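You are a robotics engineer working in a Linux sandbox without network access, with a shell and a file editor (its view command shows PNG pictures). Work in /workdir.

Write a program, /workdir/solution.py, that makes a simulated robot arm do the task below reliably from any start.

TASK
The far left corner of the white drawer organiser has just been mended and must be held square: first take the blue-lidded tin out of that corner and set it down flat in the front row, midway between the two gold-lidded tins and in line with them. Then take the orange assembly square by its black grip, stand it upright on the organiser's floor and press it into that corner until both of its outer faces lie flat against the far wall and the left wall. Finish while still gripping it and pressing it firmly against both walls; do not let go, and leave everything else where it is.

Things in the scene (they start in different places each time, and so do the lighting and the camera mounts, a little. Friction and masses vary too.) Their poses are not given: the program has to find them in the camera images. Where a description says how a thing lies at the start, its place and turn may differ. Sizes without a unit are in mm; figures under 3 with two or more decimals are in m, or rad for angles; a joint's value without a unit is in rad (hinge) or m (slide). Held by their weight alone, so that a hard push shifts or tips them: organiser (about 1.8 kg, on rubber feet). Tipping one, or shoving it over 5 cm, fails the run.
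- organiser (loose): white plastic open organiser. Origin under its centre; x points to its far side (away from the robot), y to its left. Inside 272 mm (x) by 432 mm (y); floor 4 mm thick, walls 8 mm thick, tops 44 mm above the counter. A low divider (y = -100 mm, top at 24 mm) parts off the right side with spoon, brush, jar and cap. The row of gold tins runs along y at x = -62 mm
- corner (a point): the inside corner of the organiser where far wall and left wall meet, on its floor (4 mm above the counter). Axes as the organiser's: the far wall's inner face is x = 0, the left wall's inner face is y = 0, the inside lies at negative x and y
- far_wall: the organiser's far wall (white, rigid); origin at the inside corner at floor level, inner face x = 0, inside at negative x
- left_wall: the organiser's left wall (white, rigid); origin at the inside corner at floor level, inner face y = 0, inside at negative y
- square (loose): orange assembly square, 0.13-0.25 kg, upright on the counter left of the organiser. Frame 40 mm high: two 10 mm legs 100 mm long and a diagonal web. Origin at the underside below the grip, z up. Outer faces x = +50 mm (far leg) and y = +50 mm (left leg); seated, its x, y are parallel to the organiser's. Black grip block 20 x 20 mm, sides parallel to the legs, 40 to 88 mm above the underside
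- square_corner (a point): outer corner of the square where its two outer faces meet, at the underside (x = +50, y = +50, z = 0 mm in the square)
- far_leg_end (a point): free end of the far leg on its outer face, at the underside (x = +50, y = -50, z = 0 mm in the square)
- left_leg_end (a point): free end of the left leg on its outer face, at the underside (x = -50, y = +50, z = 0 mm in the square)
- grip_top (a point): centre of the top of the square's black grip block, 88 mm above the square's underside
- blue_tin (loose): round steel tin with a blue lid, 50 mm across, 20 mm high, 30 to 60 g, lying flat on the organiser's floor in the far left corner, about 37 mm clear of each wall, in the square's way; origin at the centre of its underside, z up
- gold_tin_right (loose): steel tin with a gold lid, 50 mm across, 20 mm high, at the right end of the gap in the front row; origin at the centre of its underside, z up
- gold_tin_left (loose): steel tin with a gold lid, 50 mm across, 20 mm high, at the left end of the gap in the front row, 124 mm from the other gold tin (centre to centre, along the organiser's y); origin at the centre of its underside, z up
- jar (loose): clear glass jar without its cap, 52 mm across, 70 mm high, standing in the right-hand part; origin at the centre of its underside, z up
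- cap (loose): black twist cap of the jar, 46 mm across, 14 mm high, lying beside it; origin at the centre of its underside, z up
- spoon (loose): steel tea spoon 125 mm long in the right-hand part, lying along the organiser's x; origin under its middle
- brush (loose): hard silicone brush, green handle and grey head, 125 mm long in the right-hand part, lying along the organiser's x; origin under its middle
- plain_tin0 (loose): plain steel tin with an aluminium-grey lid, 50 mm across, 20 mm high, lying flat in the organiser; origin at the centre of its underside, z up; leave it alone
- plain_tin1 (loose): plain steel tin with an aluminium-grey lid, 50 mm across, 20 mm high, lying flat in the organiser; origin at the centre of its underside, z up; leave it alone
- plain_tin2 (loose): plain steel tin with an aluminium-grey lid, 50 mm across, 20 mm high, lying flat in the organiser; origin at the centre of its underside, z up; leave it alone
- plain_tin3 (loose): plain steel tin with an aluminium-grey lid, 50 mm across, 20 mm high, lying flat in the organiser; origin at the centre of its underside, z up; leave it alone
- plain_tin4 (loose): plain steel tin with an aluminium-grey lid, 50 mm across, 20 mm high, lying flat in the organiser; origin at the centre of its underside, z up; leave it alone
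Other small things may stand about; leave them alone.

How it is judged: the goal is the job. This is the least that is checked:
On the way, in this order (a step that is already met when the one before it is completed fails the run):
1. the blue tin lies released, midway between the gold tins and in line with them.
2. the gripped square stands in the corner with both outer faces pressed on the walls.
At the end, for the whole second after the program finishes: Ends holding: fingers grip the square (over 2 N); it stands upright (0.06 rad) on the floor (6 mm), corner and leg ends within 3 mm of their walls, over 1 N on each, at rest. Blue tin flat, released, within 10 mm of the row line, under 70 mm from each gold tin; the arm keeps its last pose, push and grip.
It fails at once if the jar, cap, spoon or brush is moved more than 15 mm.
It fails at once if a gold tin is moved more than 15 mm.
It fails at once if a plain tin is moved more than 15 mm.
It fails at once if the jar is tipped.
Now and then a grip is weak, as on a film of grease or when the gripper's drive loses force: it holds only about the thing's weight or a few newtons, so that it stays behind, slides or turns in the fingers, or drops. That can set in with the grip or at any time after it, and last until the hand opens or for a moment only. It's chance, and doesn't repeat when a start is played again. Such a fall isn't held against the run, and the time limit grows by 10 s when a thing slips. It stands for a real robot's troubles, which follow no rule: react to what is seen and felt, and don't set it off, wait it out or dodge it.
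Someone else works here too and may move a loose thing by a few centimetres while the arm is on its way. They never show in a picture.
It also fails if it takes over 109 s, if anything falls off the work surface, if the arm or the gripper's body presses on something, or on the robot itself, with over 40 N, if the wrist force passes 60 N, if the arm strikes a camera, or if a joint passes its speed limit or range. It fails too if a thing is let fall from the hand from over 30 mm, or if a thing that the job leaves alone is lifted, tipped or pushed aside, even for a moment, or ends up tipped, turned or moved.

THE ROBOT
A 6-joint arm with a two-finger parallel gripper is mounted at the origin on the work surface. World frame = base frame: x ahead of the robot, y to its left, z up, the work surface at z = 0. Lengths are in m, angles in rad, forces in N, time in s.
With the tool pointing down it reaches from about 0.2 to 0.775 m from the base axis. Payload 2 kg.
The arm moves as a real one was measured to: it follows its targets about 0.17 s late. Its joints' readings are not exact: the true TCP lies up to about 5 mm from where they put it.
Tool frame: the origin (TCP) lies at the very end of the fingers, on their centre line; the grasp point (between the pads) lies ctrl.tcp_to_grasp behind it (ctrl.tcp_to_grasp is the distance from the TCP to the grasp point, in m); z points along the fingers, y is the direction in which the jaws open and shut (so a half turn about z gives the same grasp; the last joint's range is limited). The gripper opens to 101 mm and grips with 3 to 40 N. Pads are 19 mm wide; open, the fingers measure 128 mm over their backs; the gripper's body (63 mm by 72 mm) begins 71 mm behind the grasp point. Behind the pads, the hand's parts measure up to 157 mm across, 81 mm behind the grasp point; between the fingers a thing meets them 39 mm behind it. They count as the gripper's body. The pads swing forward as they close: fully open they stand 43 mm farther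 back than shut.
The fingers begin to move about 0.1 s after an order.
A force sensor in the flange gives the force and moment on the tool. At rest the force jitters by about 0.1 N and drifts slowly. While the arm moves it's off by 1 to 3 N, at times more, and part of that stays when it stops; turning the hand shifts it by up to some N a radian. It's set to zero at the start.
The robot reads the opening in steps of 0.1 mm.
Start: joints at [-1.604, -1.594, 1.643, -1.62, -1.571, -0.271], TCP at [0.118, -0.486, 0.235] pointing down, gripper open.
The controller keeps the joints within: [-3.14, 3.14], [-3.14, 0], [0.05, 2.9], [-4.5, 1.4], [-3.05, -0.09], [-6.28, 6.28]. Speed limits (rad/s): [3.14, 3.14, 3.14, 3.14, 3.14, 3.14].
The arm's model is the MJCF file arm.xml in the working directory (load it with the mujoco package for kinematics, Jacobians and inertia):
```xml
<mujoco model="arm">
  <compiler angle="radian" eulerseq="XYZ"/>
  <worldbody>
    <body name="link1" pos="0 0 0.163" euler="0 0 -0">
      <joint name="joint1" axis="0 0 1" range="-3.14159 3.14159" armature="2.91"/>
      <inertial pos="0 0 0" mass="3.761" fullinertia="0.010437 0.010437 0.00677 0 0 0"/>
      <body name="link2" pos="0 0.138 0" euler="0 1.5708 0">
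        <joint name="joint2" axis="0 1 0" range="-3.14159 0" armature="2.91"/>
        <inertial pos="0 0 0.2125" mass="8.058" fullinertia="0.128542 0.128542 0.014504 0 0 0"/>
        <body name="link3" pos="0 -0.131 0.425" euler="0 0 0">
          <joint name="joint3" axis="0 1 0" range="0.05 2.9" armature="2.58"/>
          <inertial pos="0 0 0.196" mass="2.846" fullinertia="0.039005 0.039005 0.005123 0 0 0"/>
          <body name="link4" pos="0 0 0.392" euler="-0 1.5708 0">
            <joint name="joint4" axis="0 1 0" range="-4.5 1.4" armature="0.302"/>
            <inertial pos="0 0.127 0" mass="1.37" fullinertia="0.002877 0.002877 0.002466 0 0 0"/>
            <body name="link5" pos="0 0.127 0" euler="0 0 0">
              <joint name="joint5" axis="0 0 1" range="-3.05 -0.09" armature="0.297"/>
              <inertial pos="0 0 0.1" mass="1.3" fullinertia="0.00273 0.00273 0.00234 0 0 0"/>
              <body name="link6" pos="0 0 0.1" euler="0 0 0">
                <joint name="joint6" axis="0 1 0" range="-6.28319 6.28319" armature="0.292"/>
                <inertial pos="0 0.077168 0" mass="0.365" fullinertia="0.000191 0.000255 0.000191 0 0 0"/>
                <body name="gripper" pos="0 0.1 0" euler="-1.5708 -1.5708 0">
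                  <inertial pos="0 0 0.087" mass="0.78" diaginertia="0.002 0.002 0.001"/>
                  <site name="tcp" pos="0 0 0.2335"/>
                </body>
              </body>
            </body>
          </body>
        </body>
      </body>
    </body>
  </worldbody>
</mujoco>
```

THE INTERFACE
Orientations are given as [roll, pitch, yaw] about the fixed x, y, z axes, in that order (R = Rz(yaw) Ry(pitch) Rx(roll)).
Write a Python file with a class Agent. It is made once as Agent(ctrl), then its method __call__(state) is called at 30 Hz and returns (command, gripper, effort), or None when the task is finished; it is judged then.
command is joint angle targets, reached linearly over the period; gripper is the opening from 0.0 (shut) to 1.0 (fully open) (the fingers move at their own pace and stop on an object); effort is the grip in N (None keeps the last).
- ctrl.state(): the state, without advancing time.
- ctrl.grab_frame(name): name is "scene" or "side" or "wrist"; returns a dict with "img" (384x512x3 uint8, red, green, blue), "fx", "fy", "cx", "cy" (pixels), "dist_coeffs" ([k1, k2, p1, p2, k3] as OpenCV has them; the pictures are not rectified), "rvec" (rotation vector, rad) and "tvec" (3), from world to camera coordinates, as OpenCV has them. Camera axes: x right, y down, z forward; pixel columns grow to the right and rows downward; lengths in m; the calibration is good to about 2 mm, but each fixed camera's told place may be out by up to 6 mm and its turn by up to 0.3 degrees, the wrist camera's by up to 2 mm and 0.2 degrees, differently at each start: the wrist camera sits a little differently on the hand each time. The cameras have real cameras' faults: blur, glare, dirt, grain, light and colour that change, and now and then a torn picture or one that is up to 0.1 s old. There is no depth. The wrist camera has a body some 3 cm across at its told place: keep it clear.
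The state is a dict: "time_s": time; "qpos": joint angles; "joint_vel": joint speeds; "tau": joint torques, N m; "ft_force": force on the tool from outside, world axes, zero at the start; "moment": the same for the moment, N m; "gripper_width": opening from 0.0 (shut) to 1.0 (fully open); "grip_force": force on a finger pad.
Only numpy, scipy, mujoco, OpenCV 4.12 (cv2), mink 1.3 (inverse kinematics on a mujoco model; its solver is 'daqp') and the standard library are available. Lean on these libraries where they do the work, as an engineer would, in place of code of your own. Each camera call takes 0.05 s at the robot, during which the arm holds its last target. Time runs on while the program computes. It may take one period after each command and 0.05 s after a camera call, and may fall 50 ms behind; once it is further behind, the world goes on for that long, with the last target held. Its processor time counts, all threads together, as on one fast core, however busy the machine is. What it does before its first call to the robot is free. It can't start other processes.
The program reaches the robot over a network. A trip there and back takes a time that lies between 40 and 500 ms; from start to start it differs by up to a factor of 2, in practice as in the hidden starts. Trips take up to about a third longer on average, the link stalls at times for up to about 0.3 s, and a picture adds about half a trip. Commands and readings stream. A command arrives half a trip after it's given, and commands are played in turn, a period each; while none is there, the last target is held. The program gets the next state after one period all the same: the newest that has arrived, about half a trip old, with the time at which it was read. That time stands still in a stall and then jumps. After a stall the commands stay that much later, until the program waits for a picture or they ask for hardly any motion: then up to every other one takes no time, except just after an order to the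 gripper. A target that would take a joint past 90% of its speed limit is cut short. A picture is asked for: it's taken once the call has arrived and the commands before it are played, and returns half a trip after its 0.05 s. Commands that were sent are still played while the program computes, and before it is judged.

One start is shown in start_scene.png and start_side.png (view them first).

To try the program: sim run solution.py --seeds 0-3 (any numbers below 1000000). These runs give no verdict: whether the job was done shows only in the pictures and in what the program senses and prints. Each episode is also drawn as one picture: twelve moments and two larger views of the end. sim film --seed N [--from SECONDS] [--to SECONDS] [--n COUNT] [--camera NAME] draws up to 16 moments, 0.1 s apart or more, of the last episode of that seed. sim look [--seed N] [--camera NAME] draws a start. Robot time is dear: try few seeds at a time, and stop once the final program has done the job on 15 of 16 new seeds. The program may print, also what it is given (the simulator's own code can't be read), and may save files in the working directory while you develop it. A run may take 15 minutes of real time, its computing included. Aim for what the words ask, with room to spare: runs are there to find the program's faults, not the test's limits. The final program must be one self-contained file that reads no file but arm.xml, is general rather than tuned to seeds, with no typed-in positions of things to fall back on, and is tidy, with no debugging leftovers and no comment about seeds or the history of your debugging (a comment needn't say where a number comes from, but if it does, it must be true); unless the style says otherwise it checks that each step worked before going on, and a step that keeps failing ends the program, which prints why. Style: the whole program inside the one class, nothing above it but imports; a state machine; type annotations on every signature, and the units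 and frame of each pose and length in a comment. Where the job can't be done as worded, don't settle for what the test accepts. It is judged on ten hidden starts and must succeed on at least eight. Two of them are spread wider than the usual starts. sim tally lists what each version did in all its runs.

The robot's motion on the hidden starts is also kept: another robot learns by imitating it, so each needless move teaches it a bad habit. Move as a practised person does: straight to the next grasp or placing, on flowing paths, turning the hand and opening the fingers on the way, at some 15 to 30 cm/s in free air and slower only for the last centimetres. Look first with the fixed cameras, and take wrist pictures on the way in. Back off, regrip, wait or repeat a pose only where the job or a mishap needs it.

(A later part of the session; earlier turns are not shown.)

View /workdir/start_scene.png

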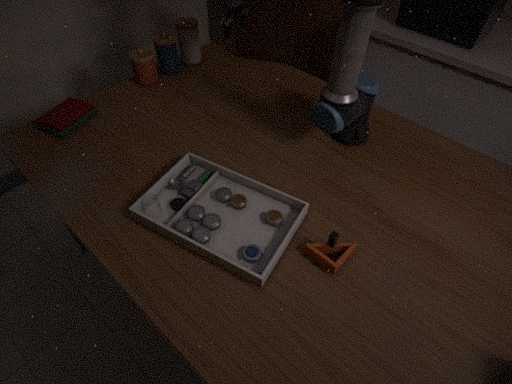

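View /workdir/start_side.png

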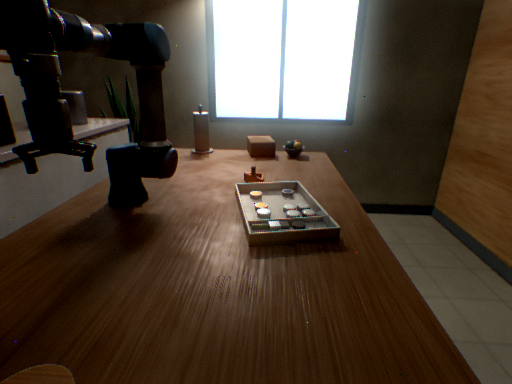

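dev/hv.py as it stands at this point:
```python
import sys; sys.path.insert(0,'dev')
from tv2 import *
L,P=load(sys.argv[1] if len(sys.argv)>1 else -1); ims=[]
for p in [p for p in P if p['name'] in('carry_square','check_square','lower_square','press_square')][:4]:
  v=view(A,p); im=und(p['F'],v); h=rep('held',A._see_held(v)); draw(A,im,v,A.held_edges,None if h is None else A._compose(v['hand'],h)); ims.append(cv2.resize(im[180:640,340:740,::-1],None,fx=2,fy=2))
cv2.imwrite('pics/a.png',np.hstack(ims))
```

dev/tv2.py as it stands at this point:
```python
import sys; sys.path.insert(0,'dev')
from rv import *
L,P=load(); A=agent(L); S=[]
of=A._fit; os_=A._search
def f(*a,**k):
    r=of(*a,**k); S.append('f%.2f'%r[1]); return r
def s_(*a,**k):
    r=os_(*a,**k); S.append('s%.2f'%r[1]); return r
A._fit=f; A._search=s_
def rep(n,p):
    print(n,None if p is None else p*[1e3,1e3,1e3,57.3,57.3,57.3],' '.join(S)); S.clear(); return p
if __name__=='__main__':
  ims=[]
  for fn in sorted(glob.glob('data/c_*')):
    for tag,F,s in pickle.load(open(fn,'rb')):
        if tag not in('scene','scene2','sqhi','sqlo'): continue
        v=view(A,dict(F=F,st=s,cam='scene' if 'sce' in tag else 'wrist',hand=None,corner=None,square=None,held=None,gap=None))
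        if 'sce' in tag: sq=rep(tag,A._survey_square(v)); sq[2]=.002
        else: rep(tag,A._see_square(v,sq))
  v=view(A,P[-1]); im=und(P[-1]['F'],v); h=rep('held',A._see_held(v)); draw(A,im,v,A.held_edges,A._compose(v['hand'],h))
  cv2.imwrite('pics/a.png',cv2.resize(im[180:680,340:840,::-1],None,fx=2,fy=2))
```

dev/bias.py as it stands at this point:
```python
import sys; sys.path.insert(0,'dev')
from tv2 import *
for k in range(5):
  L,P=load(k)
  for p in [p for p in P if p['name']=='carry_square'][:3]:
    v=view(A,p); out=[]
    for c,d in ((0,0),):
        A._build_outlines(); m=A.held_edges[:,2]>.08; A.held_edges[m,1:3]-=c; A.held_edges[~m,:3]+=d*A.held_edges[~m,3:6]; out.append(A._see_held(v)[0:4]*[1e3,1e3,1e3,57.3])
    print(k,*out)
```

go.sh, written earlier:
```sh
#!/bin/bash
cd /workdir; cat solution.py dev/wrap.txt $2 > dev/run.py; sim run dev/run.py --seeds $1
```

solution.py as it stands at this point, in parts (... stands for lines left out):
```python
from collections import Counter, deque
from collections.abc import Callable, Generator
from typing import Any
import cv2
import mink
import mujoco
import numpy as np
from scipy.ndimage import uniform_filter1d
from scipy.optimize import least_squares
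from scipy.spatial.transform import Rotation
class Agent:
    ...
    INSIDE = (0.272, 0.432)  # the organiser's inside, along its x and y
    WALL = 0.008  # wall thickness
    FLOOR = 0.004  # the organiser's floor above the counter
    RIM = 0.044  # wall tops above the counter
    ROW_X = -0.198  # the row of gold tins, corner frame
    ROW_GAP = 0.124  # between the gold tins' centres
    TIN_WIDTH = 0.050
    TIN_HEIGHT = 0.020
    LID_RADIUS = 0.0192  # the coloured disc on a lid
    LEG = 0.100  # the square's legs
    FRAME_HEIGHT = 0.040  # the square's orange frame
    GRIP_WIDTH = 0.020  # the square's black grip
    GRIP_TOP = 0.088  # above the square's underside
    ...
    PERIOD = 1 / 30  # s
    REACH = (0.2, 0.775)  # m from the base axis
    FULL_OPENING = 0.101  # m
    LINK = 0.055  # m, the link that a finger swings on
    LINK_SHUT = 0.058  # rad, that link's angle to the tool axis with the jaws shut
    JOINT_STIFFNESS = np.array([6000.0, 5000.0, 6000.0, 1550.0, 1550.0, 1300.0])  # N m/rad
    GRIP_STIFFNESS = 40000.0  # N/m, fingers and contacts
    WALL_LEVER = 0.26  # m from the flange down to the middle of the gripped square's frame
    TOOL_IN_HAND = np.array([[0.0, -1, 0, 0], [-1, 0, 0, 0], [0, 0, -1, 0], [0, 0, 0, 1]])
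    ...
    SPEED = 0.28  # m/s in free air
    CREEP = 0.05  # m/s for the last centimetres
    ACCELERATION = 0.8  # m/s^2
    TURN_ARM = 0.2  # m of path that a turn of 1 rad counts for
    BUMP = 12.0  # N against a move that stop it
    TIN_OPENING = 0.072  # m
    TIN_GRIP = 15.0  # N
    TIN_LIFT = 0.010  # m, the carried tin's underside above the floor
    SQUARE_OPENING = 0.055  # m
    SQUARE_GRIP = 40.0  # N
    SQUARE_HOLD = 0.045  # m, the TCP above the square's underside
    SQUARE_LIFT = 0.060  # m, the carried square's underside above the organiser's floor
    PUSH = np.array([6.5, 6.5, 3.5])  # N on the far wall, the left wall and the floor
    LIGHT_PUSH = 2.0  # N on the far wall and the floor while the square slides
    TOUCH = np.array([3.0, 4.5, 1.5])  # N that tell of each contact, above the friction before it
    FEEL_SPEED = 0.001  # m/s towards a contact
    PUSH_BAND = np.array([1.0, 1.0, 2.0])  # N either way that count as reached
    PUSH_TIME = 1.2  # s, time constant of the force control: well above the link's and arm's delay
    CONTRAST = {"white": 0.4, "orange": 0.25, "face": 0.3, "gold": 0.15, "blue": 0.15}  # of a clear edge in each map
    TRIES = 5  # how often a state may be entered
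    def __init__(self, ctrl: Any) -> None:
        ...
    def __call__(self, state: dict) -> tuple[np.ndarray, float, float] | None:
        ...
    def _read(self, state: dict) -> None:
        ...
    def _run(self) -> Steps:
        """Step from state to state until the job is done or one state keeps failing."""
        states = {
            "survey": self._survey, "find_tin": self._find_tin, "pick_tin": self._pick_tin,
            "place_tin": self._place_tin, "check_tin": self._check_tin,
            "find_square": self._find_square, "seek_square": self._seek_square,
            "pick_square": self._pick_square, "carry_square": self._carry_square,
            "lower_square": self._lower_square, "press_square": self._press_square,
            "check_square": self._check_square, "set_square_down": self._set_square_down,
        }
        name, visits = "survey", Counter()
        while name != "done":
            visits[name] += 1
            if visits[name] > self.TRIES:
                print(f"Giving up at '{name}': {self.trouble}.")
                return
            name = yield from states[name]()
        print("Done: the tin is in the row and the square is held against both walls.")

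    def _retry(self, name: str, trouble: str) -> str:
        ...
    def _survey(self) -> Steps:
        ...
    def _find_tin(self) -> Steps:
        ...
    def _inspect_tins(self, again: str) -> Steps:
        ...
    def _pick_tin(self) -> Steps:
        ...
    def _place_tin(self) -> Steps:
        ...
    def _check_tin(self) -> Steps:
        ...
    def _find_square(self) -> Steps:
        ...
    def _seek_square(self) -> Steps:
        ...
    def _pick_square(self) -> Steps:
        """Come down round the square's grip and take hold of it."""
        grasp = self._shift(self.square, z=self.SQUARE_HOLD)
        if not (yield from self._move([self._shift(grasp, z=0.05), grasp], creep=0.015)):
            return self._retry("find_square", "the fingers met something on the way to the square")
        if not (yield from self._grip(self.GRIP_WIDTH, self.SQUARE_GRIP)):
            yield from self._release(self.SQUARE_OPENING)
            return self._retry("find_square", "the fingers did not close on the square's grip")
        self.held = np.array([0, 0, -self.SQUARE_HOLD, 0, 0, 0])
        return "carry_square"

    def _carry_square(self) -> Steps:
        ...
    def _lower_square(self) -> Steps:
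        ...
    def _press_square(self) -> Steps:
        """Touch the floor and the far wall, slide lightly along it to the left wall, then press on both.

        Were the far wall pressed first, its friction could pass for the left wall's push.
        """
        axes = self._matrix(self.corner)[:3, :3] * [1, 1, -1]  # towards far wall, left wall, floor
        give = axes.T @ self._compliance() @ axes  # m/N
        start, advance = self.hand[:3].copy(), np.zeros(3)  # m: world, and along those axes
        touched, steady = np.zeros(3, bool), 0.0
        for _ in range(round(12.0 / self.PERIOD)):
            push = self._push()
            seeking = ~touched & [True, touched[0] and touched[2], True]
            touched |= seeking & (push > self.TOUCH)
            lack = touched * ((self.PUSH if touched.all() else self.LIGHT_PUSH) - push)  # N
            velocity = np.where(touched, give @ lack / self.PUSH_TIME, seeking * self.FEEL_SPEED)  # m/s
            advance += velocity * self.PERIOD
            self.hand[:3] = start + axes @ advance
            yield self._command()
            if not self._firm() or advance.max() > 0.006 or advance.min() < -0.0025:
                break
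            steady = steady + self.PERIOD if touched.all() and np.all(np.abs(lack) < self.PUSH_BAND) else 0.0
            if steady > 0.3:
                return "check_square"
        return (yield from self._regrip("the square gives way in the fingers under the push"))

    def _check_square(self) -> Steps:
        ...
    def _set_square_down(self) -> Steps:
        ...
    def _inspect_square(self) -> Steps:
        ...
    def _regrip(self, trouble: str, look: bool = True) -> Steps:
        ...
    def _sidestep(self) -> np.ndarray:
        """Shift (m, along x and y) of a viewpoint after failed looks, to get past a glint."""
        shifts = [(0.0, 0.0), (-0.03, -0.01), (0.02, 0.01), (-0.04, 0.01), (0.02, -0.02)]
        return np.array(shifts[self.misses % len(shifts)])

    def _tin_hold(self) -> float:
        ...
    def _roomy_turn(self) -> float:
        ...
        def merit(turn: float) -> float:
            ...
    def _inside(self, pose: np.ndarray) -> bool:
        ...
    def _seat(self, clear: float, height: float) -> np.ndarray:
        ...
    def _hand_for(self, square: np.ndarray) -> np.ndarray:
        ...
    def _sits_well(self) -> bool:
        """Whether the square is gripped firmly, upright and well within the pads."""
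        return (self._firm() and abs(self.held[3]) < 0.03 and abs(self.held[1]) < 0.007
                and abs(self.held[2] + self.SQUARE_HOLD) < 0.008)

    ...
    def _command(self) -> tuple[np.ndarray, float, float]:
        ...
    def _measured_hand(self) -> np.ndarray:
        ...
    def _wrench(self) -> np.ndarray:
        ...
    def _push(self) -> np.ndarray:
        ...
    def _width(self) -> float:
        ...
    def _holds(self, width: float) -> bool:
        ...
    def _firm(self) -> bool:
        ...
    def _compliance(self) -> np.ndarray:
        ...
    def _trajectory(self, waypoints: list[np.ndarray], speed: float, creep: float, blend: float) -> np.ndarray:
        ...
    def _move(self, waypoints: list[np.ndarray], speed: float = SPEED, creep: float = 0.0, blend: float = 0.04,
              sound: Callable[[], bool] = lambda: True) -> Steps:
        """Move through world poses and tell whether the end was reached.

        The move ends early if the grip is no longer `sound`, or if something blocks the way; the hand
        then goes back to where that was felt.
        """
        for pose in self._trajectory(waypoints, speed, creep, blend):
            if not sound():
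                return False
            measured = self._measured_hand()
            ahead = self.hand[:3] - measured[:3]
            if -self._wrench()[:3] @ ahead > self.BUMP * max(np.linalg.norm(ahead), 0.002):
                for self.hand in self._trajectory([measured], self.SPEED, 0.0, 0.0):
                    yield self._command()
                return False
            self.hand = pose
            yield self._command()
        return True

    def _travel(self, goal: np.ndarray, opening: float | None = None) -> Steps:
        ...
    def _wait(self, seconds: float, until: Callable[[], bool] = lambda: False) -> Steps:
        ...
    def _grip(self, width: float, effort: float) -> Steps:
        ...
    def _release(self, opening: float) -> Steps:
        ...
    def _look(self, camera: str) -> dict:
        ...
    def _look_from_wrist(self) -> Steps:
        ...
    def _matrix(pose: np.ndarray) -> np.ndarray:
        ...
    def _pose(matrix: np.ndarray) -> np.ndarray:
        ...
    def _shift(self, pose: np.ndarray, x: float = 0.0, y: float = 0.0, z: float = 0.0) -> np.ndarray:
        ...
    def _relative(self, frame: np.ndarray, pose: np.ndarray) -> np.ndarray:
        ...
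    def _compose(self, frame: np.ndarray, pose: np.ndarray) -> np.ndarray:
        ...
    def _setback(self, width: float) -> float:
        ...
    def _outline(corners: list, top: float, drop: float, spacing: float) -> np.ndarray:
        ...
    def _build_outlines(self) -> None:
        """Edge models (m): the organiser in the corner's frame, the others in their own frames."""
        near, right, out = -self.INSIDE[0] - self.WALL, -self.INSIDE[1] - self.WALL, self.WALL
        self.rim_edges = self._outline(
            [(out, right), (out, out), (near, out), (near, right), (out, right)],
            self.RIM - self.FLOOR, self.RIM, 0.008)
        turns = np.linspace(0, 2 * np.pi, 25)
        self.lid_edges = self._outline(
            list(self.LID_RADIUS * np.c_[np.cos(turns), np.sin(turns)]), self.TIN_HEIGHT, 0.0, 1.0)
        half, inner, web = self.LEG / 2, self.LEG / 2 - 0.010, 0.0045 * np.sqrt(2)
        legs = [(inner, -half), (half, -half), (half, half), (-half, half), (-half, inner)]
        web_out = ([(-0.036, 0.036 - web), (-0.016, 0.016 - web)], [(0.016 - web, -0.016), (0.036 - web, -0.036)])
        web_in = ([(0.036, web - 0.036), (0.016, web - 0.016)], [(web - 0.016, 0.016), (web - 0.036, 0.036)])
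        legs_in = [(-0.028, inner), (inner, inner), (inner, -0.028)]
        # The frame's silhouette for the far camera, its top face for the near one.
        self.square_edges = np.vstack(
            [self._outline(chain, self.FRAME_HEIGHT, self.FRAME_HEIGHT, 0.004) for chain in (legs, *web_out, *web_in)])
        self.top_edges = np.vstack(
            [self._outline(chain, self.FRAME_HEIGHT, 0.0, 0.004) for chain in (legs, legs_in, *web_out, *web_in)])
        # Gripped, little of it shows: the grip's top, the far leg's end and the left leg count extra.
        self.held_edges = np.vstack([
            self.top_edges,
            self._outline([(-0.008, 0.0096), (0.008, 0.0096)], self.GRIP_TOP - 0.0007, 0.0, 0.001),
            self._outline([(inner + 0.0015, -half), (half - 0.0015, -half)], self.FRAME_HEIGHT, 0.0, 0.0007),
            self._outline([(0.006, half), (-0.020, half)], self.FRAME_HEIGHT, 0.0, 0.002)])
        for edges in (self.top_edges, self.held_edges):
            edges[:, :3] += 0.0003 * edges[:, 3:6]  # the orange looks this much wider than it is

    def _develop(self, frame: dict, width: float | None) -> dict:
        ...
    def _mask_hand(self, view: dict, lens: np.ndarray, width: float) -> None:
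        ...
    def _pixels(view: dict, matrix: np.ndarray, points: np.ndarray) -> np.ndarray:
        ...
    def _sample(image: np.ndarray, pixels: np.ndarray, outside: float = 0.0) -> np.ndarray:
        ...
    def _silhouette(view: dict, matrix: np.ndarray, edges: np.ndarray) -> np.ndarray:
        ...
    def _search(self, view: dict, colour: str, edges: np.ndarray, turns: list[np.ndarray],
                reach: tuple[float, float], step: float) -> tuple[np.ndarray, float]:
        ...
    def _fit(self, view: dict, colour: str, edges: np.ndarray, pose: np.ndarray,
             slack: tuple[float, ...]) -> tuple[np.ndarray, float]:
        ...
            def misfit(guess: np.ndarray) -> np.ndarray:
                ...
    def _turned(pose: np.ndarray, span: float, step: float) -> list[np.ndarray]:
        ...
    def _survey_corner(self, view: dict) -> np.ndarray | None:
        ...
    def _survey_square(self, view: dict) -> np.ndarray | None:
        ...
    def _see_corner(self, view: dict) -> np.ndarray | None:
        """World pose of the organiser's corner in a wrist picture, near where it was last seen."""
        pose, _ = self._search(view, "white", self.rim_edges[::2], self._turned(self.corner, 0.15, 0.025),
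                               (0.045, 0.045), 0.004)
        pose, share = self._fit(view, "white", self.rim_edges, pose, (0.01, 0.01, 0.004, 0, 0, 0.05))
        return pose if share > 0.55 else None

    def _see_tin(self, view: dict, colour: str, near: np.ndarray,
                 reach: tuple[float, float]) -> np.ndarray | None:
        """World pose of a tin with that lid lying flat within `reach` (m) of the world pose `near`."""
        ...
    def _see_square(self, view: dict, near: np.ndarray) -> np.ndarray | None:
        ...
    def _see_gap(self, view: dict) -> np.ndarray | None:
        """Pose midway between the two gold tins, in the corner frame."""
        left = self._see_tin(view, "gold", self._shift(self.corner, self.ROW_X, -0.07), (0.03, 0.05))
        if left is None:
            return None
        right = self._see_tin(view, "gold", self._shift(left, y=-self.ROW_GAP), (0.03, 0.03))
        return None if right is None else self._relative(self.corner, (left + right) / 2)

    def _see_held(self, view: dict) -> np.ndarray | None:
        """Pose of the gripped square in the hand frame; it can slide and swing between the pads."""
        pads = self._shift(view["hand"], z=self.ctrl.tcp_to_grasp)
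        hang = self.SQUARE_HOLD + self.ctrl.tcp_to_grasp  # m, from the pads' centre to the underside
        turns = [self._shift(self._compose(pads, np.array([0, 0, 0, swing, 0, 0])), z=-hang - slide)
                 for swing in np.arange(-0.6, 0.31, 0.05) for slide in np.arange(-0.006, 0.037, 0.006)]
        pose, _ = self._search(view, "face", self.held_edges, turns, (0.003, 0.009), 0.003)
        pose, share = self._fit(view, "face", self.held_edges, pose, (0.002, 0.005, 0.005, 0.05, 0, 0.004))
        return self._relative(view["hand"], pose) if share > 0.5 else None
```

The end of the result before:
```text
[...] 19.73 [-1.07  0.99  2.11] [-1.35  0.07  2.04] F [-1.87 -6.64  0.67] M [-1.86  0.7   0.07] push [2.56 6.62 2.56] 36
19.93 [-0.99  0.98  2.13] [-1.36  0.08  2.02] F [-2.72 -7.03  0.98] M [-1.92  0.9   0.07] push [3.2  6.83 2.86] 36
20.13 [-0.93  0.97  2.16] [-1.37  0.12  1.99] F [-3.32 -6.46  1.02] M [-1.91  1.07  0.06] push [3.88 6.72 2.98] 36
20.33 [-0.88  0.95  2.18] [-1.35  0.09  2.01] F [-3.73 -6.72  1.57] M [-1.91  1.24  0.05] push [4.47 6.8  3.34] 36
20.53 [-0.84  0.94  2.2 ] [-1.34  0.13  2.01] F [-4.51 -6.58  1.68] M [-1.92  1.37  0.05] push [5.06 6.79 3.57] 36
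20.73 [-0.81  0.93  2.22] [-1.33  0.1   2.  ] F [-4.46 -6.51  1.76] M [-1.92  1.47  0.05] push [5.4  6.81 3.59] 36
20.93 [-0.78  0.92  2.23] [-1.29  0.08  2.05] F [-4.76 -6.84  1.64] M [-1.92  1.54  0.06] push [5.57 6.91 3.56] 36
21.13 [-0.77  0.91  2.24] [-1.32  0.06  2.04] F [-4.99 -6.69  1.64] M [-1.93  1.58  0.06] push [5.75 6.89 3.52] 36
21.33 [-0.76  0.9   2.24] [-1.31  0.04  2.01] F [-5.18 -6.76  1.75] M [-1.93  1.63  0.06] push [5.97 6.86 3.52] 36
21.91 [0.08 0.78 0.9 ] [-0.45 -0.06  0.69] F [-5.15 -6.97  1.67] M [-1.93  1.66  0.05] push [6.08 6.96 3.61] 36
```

```bash
cd /workdir; python dev/hv.py
```

View /workdir/pics/a.png

View /workdir/pics/film_15_6.png

```text
held [ -2.15  -0.63 -44.26   0.17   0.    -0.03] s0.30 f0.58
held [ -1.62  -0.42 -45.55  -0.03   0.     0.04] s0.30 f0.65
```

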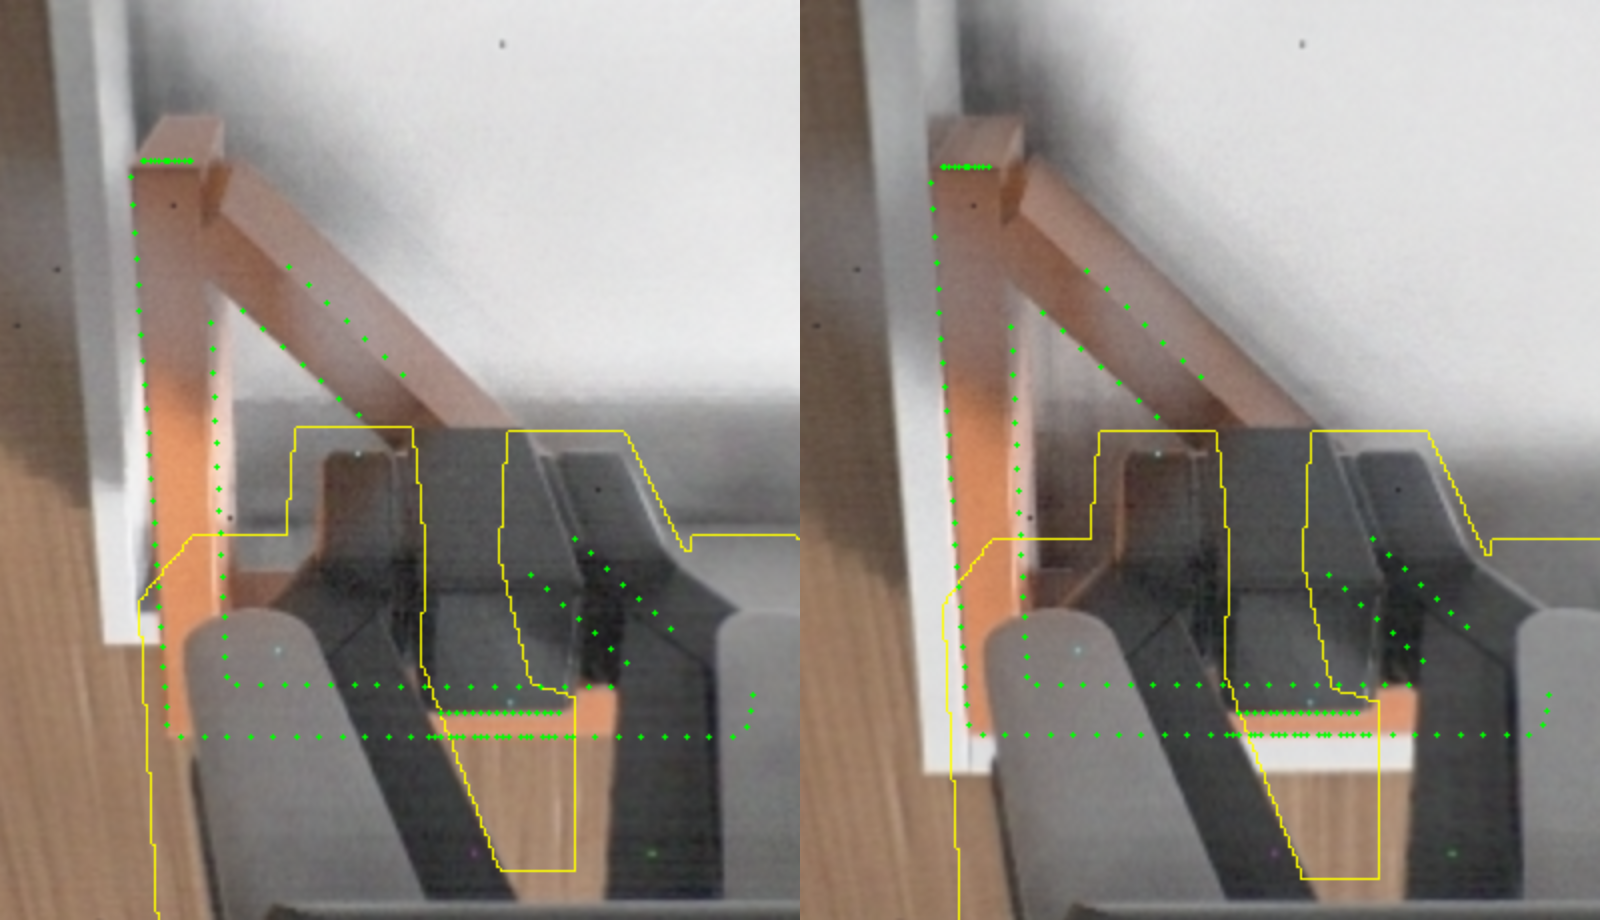

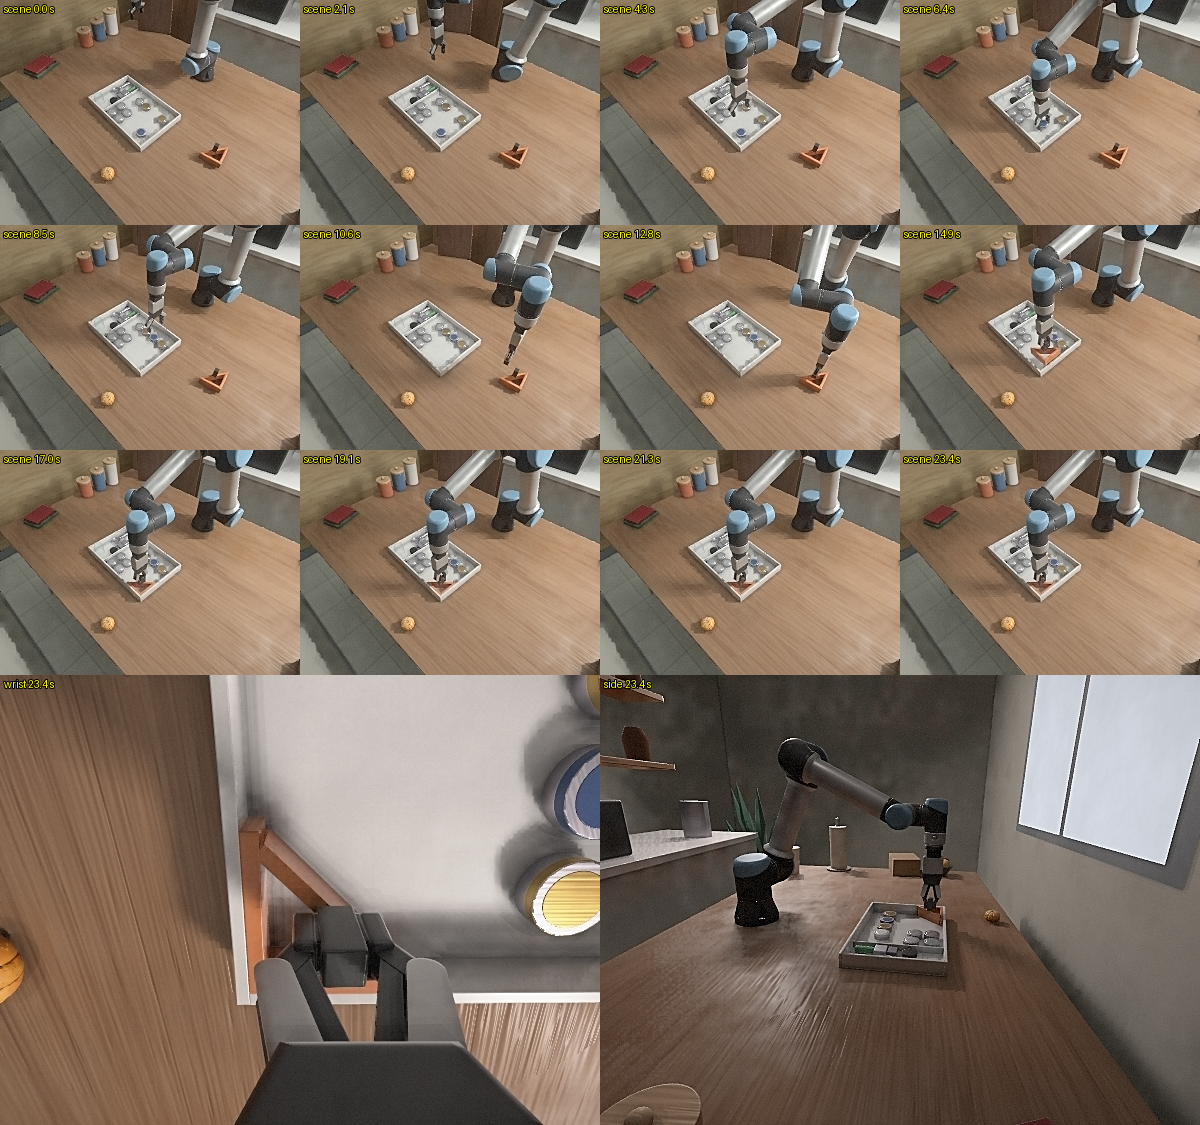

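```bash
cd /workdir; cat > dev/bias.py <<'E'
import sys; sys.path.insert(0,'dev')
from tv2 import *
web=.0045*2**.5
for k in range(6):
  L,P=load(k)
  for p in [p for p in P if p['name'] in('carry_square','check_square')][:2]:
    v=view(A,p); out=[]
    for extra in (0,1):
        A._build_outlines(); S.clear()
        if extra: A.held_edges=np.vstack([A.held_edges,A._outline([(0.0415,-.05),(.0485,-.05)],.04,.04,.001),A._outline([(0.016-web,-0.016),(0.036-web,-0.036)],.04,.04,.003)])
        h=A._see_held(v); out+=[None if h is None else h[:4]*[1e3,1e3,1e3,57.3],S[-1]]
    print(k,*out)
E
python dev/bias.py; sed -n 1,330p solution.py
```

```text
0 [  1.25   0.24 -45.37   0.05] f0.95 [  1.25   0.14 -45.3   -0.01] f0.96
1 [  1.26   0.4  -45.15   0.04] f0.95 [  1.28   0.35 -45.12   0.01] f0.96
2 [ -1.21   0.76 -46.97   0.21] f0.89 [ -1.24   0.44 -46.72   0.07] f0.81
2 [ -1.18   0.39 -43.89   1.25] f0.85 [ -1.31   0.04 -43.56   1.14] f0.81
3 [ -1.5    0.81 -46.4    0.24] f0.90 [ -1.59   0.52 -46.13   0.15] f0.82
3 [ -1.3    0.95 -45.66   0.38] f0.83 [ -1.49   0.56 -45.28   0.26] f0.77
4 [ -1.58   0.63 -46.19   0.21] f0.88 [ -1.65   0.33 -45.93   0.09] f0.81
4 [ -1.14   0.17 -46.31   0.13] f0.87 [ -1.08   0.1  -46.29   0.08] f0.88
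5 [ -2.15  -0.63 -44.26   0.17] f0.58 [ -2.03  -0.09 -44.93   0.2 ] f0.62
5 [ -1.62  -0.42 -45.55  -0.03] f0.65 [ -1.52  -0.33 -45.68  -0.02] f0.64
from collections import Counter, deque
from collections.abc import Callable, Generator
from typing import Any

import cv2
import mink
import mujoco
import numpy as np
from scipy.ndimage import uniform_filter1d
from scipy.optimize import least_squares
from scipy.spatial.transform import Rotation


class Agent:
    """Moves the blue tin into the gold row, then presses the square into the organiser's corner.

    A state machine: each state is a generator that yields one command per control period and
    returns the name of the next state.

    Lengths are in m, angles in rad, forces in N and times in s. A pose is the array
    [x, y, z, roll, pitch, yaw], in the world frame unless said otherwise. The corner frame lies in
    the organiser's far left inside corner, on its floor, with the organiser's axes. The hand frame
    lies at the TCP with z up along the fingers and the jaws moving along x.
    """

    # What a state or motion yields: joint targets (rad), opening (0 to 1) and grip (N).
    Steps = Generator[tuple[np.ndarray, float, float], None, Any]

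    # The things, in m.
    INSIDE = (0.272, 0.432)  # the organiser's inside, along its x and y
    WALL = 0.008  # wall thickness
    FLOOR = 0.004  # the organiser's floor above the counter
    RIM = 0.044  # wall tops above the counter
    ROW_X = -0.198  # the row of gold tins, corner frame
    ROW_GAP = 0.124  # between the gold tins' centres
    TIN_WIDTH = 0.050
    TIN_HEIGHT = 0.020
    LID_RADIUS = 0.0192  # the coloured disc on a lid
    LEG = 0.100  # the square's legs
    FRAME_HEIGHT = 0.040  # the square's orange frame
    GRIP_WIDTH = 0.020  # the square's black grip
    GRIP_TOP = 0.088  # above the square's underside

    # The robot.
    PERIOD = 1 / 30  # s
    REACH = (0.2, 0.775)  # m from the base axis
    FULL_OPENING = 0.101  # m
    LINK = 0.055  # m, the link that a finger swings on
    LINK_SHUT = 0.058  # rad, that link's angle to the tool axis with the jaws shut
    JOINT_STIFFNESS = np.array([6000.0, 5000.0, 6000.0, 1550.0, 1550.0, 1300.0])  # N m/rad
    GRIP_STIFFNESS = 40000.0  # N/m, fingers and contacts
    WALL_LEVER = 0.26  # m from the flange down to the middle of the gripped square's frame
    TOOL_IN_HAND = np.array([[0.0, -1, 0, 0], [-1, 0, 0, 0], [0, 0, -1, 0], [0, 0, 0, 1]])

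    # How the job is done.
    SPEED = 0.28  # m/s in free air
    CREEP = 0.05  # m/s for the last centimetres
    ACCELERATION = 0.8  # m/s^2
    TURN_ARM = 0.2  # m of path that a turn of 1 rad counts for
    BUMP = 12.0  # N against a move that stop it
    TIN_OPENING = 0.072  # m
    TIN_GRIP = 15.0  # N
    TIN_LIFT = 0.010  # m, the carried tin's underside above the floor
    SQUARE_OPENING = 0.055  # m
    SQUARE_GRIP = 40.0  # N
    SQUARE_HOLD = 0.045  # m, the TCP above the square's underside
    SQUARE_LIFT = 0.060  # m, the carried square's underside above the organiser's floor
    PUSH = np.array([6.5, 6.5, 3.5])  # N on the far wall, the left wall and the floor
    LIGHT_PUSH = 2.0  # N on the far wall and the floor while the square slides
    TOUCH = np.array([3.0, 4.5, 1.5])  # N that tell of each contact, above the friction before it
    FEEL_SPEED = 0.001  # m/s towards a contact
    PUSH_BAND = np.array([1.0, 1.0, 2.0])  # N either way that count as reached
    PUSH_TIME = 1.2  # s, time constant of the force control: well above the link's and arm's delay
    CONTRAST = {"white": 0.4, "orange": 0.25, "face": 0.3, "gold": 0.15, "blue": 0.15}  # of a clear edge in each map
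    TRIES = 5  # how often a state may be entered

    def __init__(self, ctrl: Any) -> None:
        self.ctrl = ctrl
        model = mujoco.MjModel.from_xml_path("arm.xml")
        self.arm = mink.Configuration(model)  # at the commanded joint angles
        self.gauge = mink.Configuration(model)  # at the measured joint angles
        self.task = mink.FrameTask("tcp", "site", position_cost=1.0, orientation_cost=0.3)
        self.limits = [mink.ConfigurationLimit(model)]
        self._build_outlines()

        self.wrenches: deque[np.ndarray] = deque(maxlen=3)  # the newest readings, N and N m, world
        self._read(ctrl.state())
        self.tare = np.zeros(6)  # the reading with the square hanging free, N and N m, world
        self.arm.update(self.state["qpos"])
        self.hand = self._measured_hand()  # commanded world pose of the hand frame
        self.opening = self.FULL_OPENING  # m, commanded
        self.effort = self.TIN_GRIP  # N, commanded
        self.tool_to_camera = np.eye(4)  # m, taken from each wrist picture's calibration

        self.corner: np.ndarray | None = None  # world pose of the corner frame
        self.tin: np.ndarray | None = None  # world pose of the blue tin
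        self.gap: np.ndarray | None = None  # pose midway between the gold tins, corner frame
        self.square: np.ndarray | None = None  # world pose of the square where it last stood
        self.held: np.ndarray | None = None  # pose of the gripped square, hand frame
        self.misses = 0  # wrist pictures in a row that did not show what was sought
        self.trouble = ""  # why the last step that failed did so
        self.machine = self._run()

    def __call__(self, state: dict) -> tuple[np.ndarray, float, float] | None:
        self._read(state)
        return next(self.machine, None)

    def _read(self, state: dict) -> None:
        """Take in the robot's newest readings."""
        self.state = state
        self.wrenches.append(np.r_[state["ft_force"], state["moment"]])

    def _run(self) -> Steps:
        """Step from state to state until the job is done or one state keeps failing."""
        states = {
            "survey": self._survey, "find_tin": self._find_tin, "pick_tin": self._pick_tin,
            "place_tin": self._place_tin, "check_tin": self._check_tin,
            "find_square": self._find_square, "seek_square": self._seek_square,
            "pick_square": self._pick_square, "carry_square": self._carry_square,
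            "lower_square": self._lower_square, "press_square": self._press_square,
            "check_square": self._check_square, "set_square_down": self._set_square_down,
        }
        name, visits = "survey", Counter()
        while name != "done":
            visits[name] += 1
            if visits[name] > self.TRIES:
                print(f"Giving up at '{name}': {self.trouble}.")
                return
            name = yield from states[name]()
        print("Done: the tin is in the row and the square is held against both walls.")

    def _retry(self, name: str, trouble: str) -> str:
        """Report a failed step and name the state that deals with it."""
        self.trouble = trouble
        print(f"{self.state['time_s']:.1f} s: {trouble}; going to '{name}'.")
        return name

    # ------------------------------------------------------------------ states

    def _survey(self) -> Steps:
        """Find the organiser and the square roughly with the scene camera."""
        view = self._look("scene")
        self.corner, self.square = self._survey_corner(view), self._survey_square(view)
        yield self._command()
        if self.corner is None or self.square is None:
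            return self._retry("survey", "the scene camera does not show both organiser and square")
        return "find_tin"

    def _find_tin(self) -> Steps:
        """Go over the organiser's left part and find the walls, the blue tin and the gap."""
        self.opening = self.TIN_OPENING
        aside = self._sidestep()
        yield from self._travel(self._shift(self.corner, -0.088 + aside[0], -0.094 + aside[1], 0.135))
        return (yield from self._inspect_tins("find_tin"))

    def _inspect_tins(self, again: str) -> Steps:
        """Look at the tins and choose the next state; `again` is the state that looks once more."""
        view = yield from self._look_from_wrist()
        corner = self._see_corner(view)
        self.misses += 1
        if corner is None:
            return self._retry(again, "the organiser's walls cannot be made out")
        self.corner = corner
        gap = self._see_gap(view)
        self.gap = self.gap if gap is None else gap
        self.tin = self._see_tin(view, "blue", self._shift(corner, -0.136, -0.13), (0.112, 0.106))
        if self.gap is None or self.tin is None:
            return self._retry(again, "the blue tin or a gold tin cannot be made out")
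        self.misses = 0
        miss = self._relative(corner, self.tin)[:2] - self.gap[:2]  # m, corner frame
        if np.abs(miss).max() < 0.004:
            return "find_square"
        return "pick_tin" if again == "find_tin" else self._retry("pick_tin", "the tin lies off its place")

    def _pick_tin(self) -> Steps:
        """Come down round the blue tin and grip it."""
        grasp = self._shift(self.tin, z=self._tin_hold()) + [0, 0, 0, 0, 0, self._roomy_turn()]
        if not (yield from self._move([self._shift(grasp, z=0.045), grasp], creep=0.02)):
            return self._retry("find_tin", "the fingers met something on the way to the tin")
        if not (yield from self._grip(self.TIN_WIDTH, self.TIN_GRIP)):
            yield from self._release(self.TIN_OPENING)
            return self._retry("find_tin", "the fingers did not close on the tin")
        return "place_tin"

    def _place_tin(self) -> Steps:
        """Carry the tin low, into the gap through its open side, and let go on the floor."""
        goal = self._shift(self._compose(self.corner, self.gap), z=self._tin_hold())
        run_in = min(self._relative(goal, self.hand)[0], 0.07)  # m, straight in between the gold tins
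        path = [self._shift(self.hand, z=self.TIN_LIFT), self._shift(goal, x=run_in, z=self.TIN_LIFT),
                self._shift(goal, z=self.TIN_LIFT), goal]
        yield from self._move(path, speed=0.2, creep=0.012, sound=lambda: self._holds(self.TIN_WIDTH))
        held = self._holds(self.TIN_WIDTH)
        yield from self._wait(0.15)
        yield from self._release(self.TIN_OPENING)
        return "check_tin" if held else self._retry("find_tin", "the tin slipped out of the fingers")

    def _check_tin(self) -> Steps:
        """Rise towards the square and check on the way that the tin lies midway in the row."""
        aside = self._sidestep()
        above = self._shift(self._compose(self.corner, self.gap), 0.02 + aside[0], 0.035 + aside[1], 0.125)
        yield from self._travel(above)
        return (yield from self._inspect_tins("check_tin"))

    def _find_square(self) -> Steps:
        """Go over the square and measure where it stands now."""
        aside = self._sidestep()
        self.square[2:5] = self.corner[2] - (0.0 if self._inside(self.square) else self.FLOOR), 0.0, 0.0
        above = self._shift(self.square, aside[0], aside[1] - 0.01, 0.125)
        yield from self._travel(above, self.SQUARE_OPENING)
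        square = self._see_square((yield from self._look_from_wrist()), self.square)
        if square is None:
            self.misses += 1
            return self._retry("seek_square", "the square does not stand where it was expected")
        self.square, self.misses = square, 0
        return "pick_square"

    def _seek_square(self) -> Steps:
        """Look for the square afresh with the scene camera."""
        square = self._survey_square(self._look("scene"))
        self.square = self.square if square is None else square
        yield self._command()
        return "find_square"

    def _pick_square(self) -> Steps:
        """Come down round the square's grip and take hold of it."""
        grasp = self._shift(self.square, z=self.SQUARE_HOLD)
        if not (yield from self._move([self._shift(grasp, z=0.05), grasp], creep=0.015)):
            return self._retry("find_square", "the fingers met something on the way to the square")
        if not (yield from self._grip(self.GRIP_WIDTH, self.SQUARE_GRIP)):
            yield from self._release(self.SQUARE_OPENING)
            return self._retry("find_square", "the fingers did not close on the square's grip")
        self.held = np.array([0, 0, -self.SQUARE_HOLD, 0, 0, 0])
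        return "carry_square"

    def _carry_square(self) -> Steps:
        """Lift the square, over the wall if it is outside, to the corner and check how it hangs."""
        above = self._hand_for(self._seat(0.014, 0.015 if self._inside(self.square) else self.SQUARE_LIFT))
        lifted = np.r_[self.hand[:2], above[2], self.hand[3:]]
        if not (yield from self._move([lifted, above], blend=0.022, sound=lambda: self._holds(self.GRIP_WIDTH))):
            return (yield from self._regrip("the square met something on the way"))
        self.square = self._seat(0.02, 0.0)
        seen = yield from self._inspect_square()
        self.tare = self._wrench()
        if seen and self._sits_well():
            return "lower_square"
        return (yield from self._regrip("the square does not hang firm and upright", look=False))

    def _lower_square(self) -> Steps:
        """Lower the square to just above the floor and just short of both walls."""
        path = [self._hand_for(self._seat(0.007, 0.012)), self._hand_for(self._seat(0.0015, 0.0015))]
        if (yield from self._move(path, creep=0.02, sound=self._firm)):
            return "press_square"
        return (yield from self._regrip("the grip gave way or the square met something on the way down"))

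    def _press_square(self) -> Steps:
        """Touch the floor and the far wall, slide lightly along it to the left wall, then press on both.

        Were the far wall pressed first, its friction could pass for the left wall's push.
        """
        axes = self._matrix(self.corner)[:3, :3] * [1, 1, -1]  # towards far wall, left wall, floor
        give = axes.T @ self._compliance() @ axes  # m/N
        start, advance = self.hand[:3].copy(), np.zeros(3)  # m: world, and along those axes
        touched, steady = np.zeros(3, bool), 0.0
        for _ in range(round(12.0 / self.PERIOD)):
            push = self._push()
            seeking = ~touched & [True, touched[0] and touched[2], True]
            touched |= seeking & (push > self.TOUCH)
            lack = touched * ((self.PUSH if touched.all() else self.LIGHT_PUSH) - push)  # N
            velocity = np.where(touched, give @ lack / self.PUSH_TIME, seeking * self.FEEL_SPEED)  # m/s
            advance += velocity * self.PERIOD
            self.hand[:3] = start + axes @ advance
            yield self._command()
            if not self._firm() or advance.max() > 0.006 or advance.min() < -0.0025:
                break
            steady = steady + self.PERIOD if touched.all() and np.all(np.abs(lack) < self.PUSH_BAND) else 0.0
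            if steady > 0.3:
                return "check_square"
        return (yield from self._regrip("the square gives way in the fingers under the push"))

    def _check_square(self) -> Steps:
        """Keep pressing, and see and feel that the square sits upright against both walls."""
        yield from self._inspect_square()
        yield from self._wait(0.15)
        off = self._relative(self._hand_for(self._seat(0.0, 0.0)), self._measured_hand())
        if not self._sits_well() or np.abs(off[:3]).max() > 0.003:
            return (yield from self._regrip("the square does not sit firm and upright in the corner", look=False))
        if np.any(self._push()[:2] < 0.7 * self.PUSH[:2]):
            return self._retry("press_square", "the push on the walls has fallen off")
        return "done"

    def _set_square_down(self) -> Steps:
        """Stand the square on its free spot and let go, to take it afresh.

        The grip is made light first, so that the square yields if it touches down early.
        """
        self.effort = 5.0
        hang = -min(self._shift(self.held, y=end)[2] for end in (-self.LEG / 2, self.LEG / 2))  # m below the TCP
        over = np.r_[self.square[:2], self.hand[2], self.square[3:]]
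        down = np.r_[self.square[:2], min(self.square[2] + hang + 0.001, self.hand[2]), self.square[3:]]
        yield from self._move([over, down], speed=0.1, creep=0.01, blend=0.01)
        yield from self._wait(0.15)
        yield from self._release(self.SQUARE_OPENING)
        return "find_square"

    def _inspect_square(self) -> Steps:
        """Measure the corner and the gripped square afresh; tell whether the square was seen."""
        held = None
        for _ in range(3):
            if not self._holds(self.GRIP_WIDTH):
                break
            view = yield from self._look_from_wrist()
            corner, held = self._see_corner(view), self._see_held(view)
            self.corner = self.corner if corner is None else corner
            self.held = self.held if held is None else held
            if corner is not None and held is not None:
                break
        return held is not None

    def _regrip(self, trouble: str, look: bool = True) -> Steps:
        """Choose how to take the square afresh: set it down first, or go and find it if it is gone."""
        if look:
            yield from self._inspect_square()
        if self._holds(self.GRIP_WIDTH):
            return self._retry("set_square_down", trouble)
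        self.square = self._measured_hand()
        return self._retry("find_square", "the square slipped out of the fingers")

    # ------------------------------------------------------------------ planning

    def _sidestep(self) -> np.ndarray:
```

```bash
cd /workdir; python - <<'E'
s=open('solution.py').read()
def rep(a,b):
    global s
    assert a in s,a
    s=s.replace(a,b)
rep('''            self._outline([(inner + 0.0015, -half), (half - 0.0015, -half)], self.FRAME_HEIGHT, 0.0, 0.0007),
''','''            self._outline(leg_end, self.FRAME_HEIGHT, 0.0, 0.0007),
            self._outline(leg_end, self.FRAME_HEIGHT, self.FRAME_HEIGHT, 0.001),
            self._outline(web_out[1], self.FRAME_HEIGHT, self.FRAME_HEIGHT, 0.003),
''')
rep('''        # The frame's silhouette''','''        leg_end = [(inner + 0.0015, -half), (half - 0.0015, -half)]
        # The frame's silhouette''')
rep("the grip's top, the far leg's end and the left leg count extra.","so the edges that tell its slide and swing count extra.")
rep("Gripped, little of it shows: so","Gripped, little of it shows, so")
rep('return self._relative(view["hand"], pose) if share > 0.5 else None','return self._relative(view["hand"], pose) if share > 0.45 else None')
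rep('TIN_GRIP = 15.0  # N','TIN_GRIP = 8.0  # N, light: a tin that has slid down must yield when it meets the floor')
rep("TIN_LIFT = 0.010  # m, the carried tin's underside above the floor","TIN_LIFT = 0.010  # m above the floor: low enough that a slipping tin stays between the fingers")
rep('''        above = self._hand_for(self._seat(0.014, 0.015 if self._inside(self.square) else self.SQUARE_LIFT))
''','''        inside = self._inside(self.square)
        above = self._hand_for(self._seat(0.014, 0.015 if inside else self.SQUARE_LIFT))
''')
rep('''        if seen and self._sits_well():
''','''        if (seen or inside) and self._sits_well():  # after a short low lift, feel alone will do
''')
rep('self._seat(0.0015, 0.0015)','self._seat(0.0017, 0.002)')
rep('abs(self.held[3]) < 0.03 ','abs(self.held[3]) < 0.035 ')
rep('''after failed looks, to get past a glint."""
        shifts = [(0.0, 0.0), (-0.03, -0.01), (0.02, 0.01), (-0.04, 0.01), (0.02, -0.02)]''','''after repeated failed looks, to get past a glint."""
        shifts = [(0.0, 0.0), (0.0, 0.0), (-0.03, -0.01), (0.02, 0.01), (-0.04, 0.01)]''')
rep('''        """World pose of the organiser's corner in a wrist picture, near where it was last seen."""
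        pose, _ = self._search(view, "white", self.rim_edges[::2], self._turned(self.corner, 0.15, 0.025),
                               (0.045, 0.045), 0.004)
''','''        """World pose of the organiser's corner in a wrist picture, near where it was last seen.

        A torn picture breaks the walls' lines, so nearly all of them must fit; after repeated
        failed looks the search is wider and allows for a dirty lens.
        """
        reach, needed = (0.045, 0.8) if self.misses < 2 else (0.09, 0.55)  # m, share of the edges
        pose, _ = self._search(view, "white", self.rim_edges[::2], self._turned(self.corner, 0.15, 0.025),
                               (reach, reach), 0.004)
''')
rep('return pose if share > 0.55 else None\n\n    def _see_tin','return pose if share > needed else None\n\n    def _see_tin')
rep('self._shift(left, y=-self.ROW_GAP), (0.03, 0.03))','self._shift(left, y=-self.ROW_GAP), (0.006, 0.006))')
rep('self._shift(self.corner, self.ROW_X, -0.07), (0.03, 0.05))','self._shift(self.corner, self.ROW_X, -0.075), (0.03, 0.05))')
rep('''                for self.hand in self._trajectory([measured], self.SPEED, 0.0, 0.0):
                    yield self._command()
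''','''                for back in self._trajectory([measured], self.SPEED, 0.0, 0.0):
                    self.hand = back
                    yield self._command()
''')
rep('''            if corner is not None and held is not None:
                break
''','''            if held is not None:
                break
''')
open('solution.py','w').write(s)
E
sed -i 's/^VERB=True/VERB=False/' dev/wrap.txt
python - <<'E'
w=open('/workdir/dev/wrap.txt').read()
w=w.replace("                if VERB or r is None:","                s.Q.append(n[5:8]+':'+s.sc[-1][1:])\n                if n=='_see_held' or (n=='_see_tin' and a[1]=='blue' and s.name=='check_tin' and r is not None): print(' ',s.name,_f(r if n=='_see_held' else q-s.gap),s.sc)\n                if VERB or r is None:").replace("        s.T=[]","        s.T=[]; s.Q=[]").replace("print(' '.join(s.T));","print(' '.join(s.T)); print(' '.join(s.Q));")
open('/workdir/dev/wrap.txt','w').write(w)
E
dev/go.sh 7-10
```

```text
seed 7: ran (26.97 s, 0.26 s of it while the program computed)
  peaks (forces smoothed over 0.04 s; joint_speed as a share of its limit): {'wrist_N': 8.81, 'joint_speed': 0.26}
  printed:
      check_tin [-0.0, -0.8, 0.0, 0.0, 0.0, 0.0] ['s0.81', 'f1.00']
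      carry_square [-0.6, 0.8, -46.1, 0.3, 0.0, -0.0] ['s0.37', 'f0.90']
      check_square [-0.1, 0.0, -46.4, -0.0, 0.0, -0.1] ['s0.36', 'f0.87']
    Done: the tin is in the row and the square is held against both walls.
    END push [6.2 7.1 3.6] F [[-5.47, -6.79, 3.56], [-1.93, 1.78, -0.06]] off [-0.0, 0.1, 0.0, -0.1, 0.1, -0.1]
    survey@0.0 find_tin@0.4 pick_tin@3.9 place_tin@5.8 check_tin@7.9 find_square@9.5 pick_square@11.9 carry_square@13.6 lower_square@16.3 press_square@17.4 check_square@24.6
    ey_:0.75 ey_:0.09 cor:1.00 tin:1.00 tin:1.00 tin:1.00 cor:1.00 tin:1.00 tin:1.00 tin:1.00 squ:0.98 cor:0.93 hel:0.90 cor:1.00 hel:0.87
    data/r_1799220934192_683.pkl
seed 8: ran (25.57 s, 0.31 s of it while the program computed)
  peaks (forces smoothed over 0.04 s; joint_speed as a share of its limit): {'wrist_N': 7.88, 'joint_speed': 0.32}; upsets: ['square was moved 16 mm at 10.3 s']
  printed:
      check_tin [-0.6, -0.6, 0.0, 0.0, 0.0, 0.0] ['s0.80', 'f1.00']
      carry_square [-0.6, 0.6, -45.6, 0.4, 0.0, -0.1] ['s0.39', 'f0.78']
      check_square [-0.1, -0.2, -46.0, 0.0, 0.0, -0.1] ['s0.40', 'f0.89']
    Done: the tin is in the row and the square is held against both walls.
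    END push [6.2 6.6 3.3] F [[-6.16, -6.04, 3.34], [-1.85, 1.62, -0.01]] off [0.0, 0.1, 0.1, -0.1, 0.1, -0.1]
    survey@0.0 find_tin@0.3 pick_tin@4.0 place_tin@5.8 check_tin@7.8 find_square@9.3 pick_square@11.2 carry_square@12.8 lower_square@15.1 press_square@16.1 check_square@23.4
    ey_:0.63 ey_:0.04 cor:1.00 tin:1.00 tin:1.00 tin:1.00 cor:1.00 tin:1.00 tin:0.88 tin:1.00 squ:0.76 cor:0.93 hel:0.78 cor:1.00 hel:0.89
    data/r_1799220933773_666.pkl
seed 9: ran (26.38 s, 0.3 s of it while the program computed)
  peaks (forces smoothed over 0.04 s; joint_speed as a share of its limit): {'wrist_N': 8.24, 'joint_speed': 0.22}; upsets: ['square was moved 22 mm at 10.3 s']
  printed:
      check_tin [-1.9, -0.2, 0.0, 0.0, 0.0, -0.0] ['s0.79', 'f1.00']
      carry_square [-1.7, 1.1, -46.0, 0.1, 0.0, -0.0] ['s0.42', 'f0.75']
      check_square [-1.2, 0.4, -46.4, -0.2, 0.0, -0.1] ['s0.43', 'f0.87']
    Done: the tin is in the row and the square is held against both walls.
    END push [6.2 6.6 3.4] F [[-5.81, -6.19, 3.38], [-1.83, 1.7, -0.02]] off [0.2, 0.4, -0.1, -0.1, 0.1, -0.2]
    survey@0.0 find_tin@0.3 pick_tin@4.0 place_tin@5.9 check_tin@7.8 find_square@9.4 pick_square@11.3 carry_square@12.9 lower_square@15.2 press_square@16.2 check_square@24.2
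    ey_:0.63 ey_:0.33 cor:1.00 tin:1.00 tin:1.00 tin:1.00 cor:1.00 tin:1.00 tin:1.00 tin:1.00 squ:0.95 cor:0.93 hel:0.75 cor:1.00 hel:0.87
    data/r_1799220932695_681.pkl
seed 10: ran (26.36 s, 0.28 s of it while the program computed)
  peaks (forces smoothed over 0.04 s; joint_speed as a share of its limit): {'wrist_N': 11.1, 'joint_speed': 0.27}
  printed:
      check_tin [0.6, -0.9, 0.0, 0.0, 0.0, 0.0] ['s0.84', 'f1.00']
      carry_square [0.3, 0.4, -45.1, 0.1, 0.0, 0.0] ['s0.35', 'f0.77']
      check_square [0.7, 0.5, -45.7, 0.2, 0.0, -0.1] ['s0.37', 'f0.85']
    Done: the tin is in the row and the square is held against both walls.
    END push [6.2 7.  3.3] F [[-5.77, -6.69, 3.3], [-1.88, 1.73, -0.01]] off [-0.1, 0.4, 0.5, -0.1, 0.1, -0.1]
    survey@0.0 find_tin@0.4 pick_tin@4.2 place_tin@6.2 check_tin@8.2 find_square@9.9 pick_square@11.9 carry_square@13.6 lower_square@16.0 press_square@17.0 check_square@23.9
    ey_:0.69 ey_:0.05 cor:1.00 tin:1.00 tin:1.00 tin:1.00 cor:1.00 tin:1.00 tin:1.00 tin:1.00 squ:0.88 cor:0.93 hel:0.77 cor:0.97 hel:0.85
    data/r_1799220931137_658.pkl
seed 7 drawn, picture: /workdir/pics/film_19_7.png
seed 8 drawn, picture: /workdir/pics/film_19_8.png
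seed 9 drawn, picture: /workdir/pics/film_19_9.png
seed 10 drawn, picture: /workdir/pics/film_19_10.png
4 run
```

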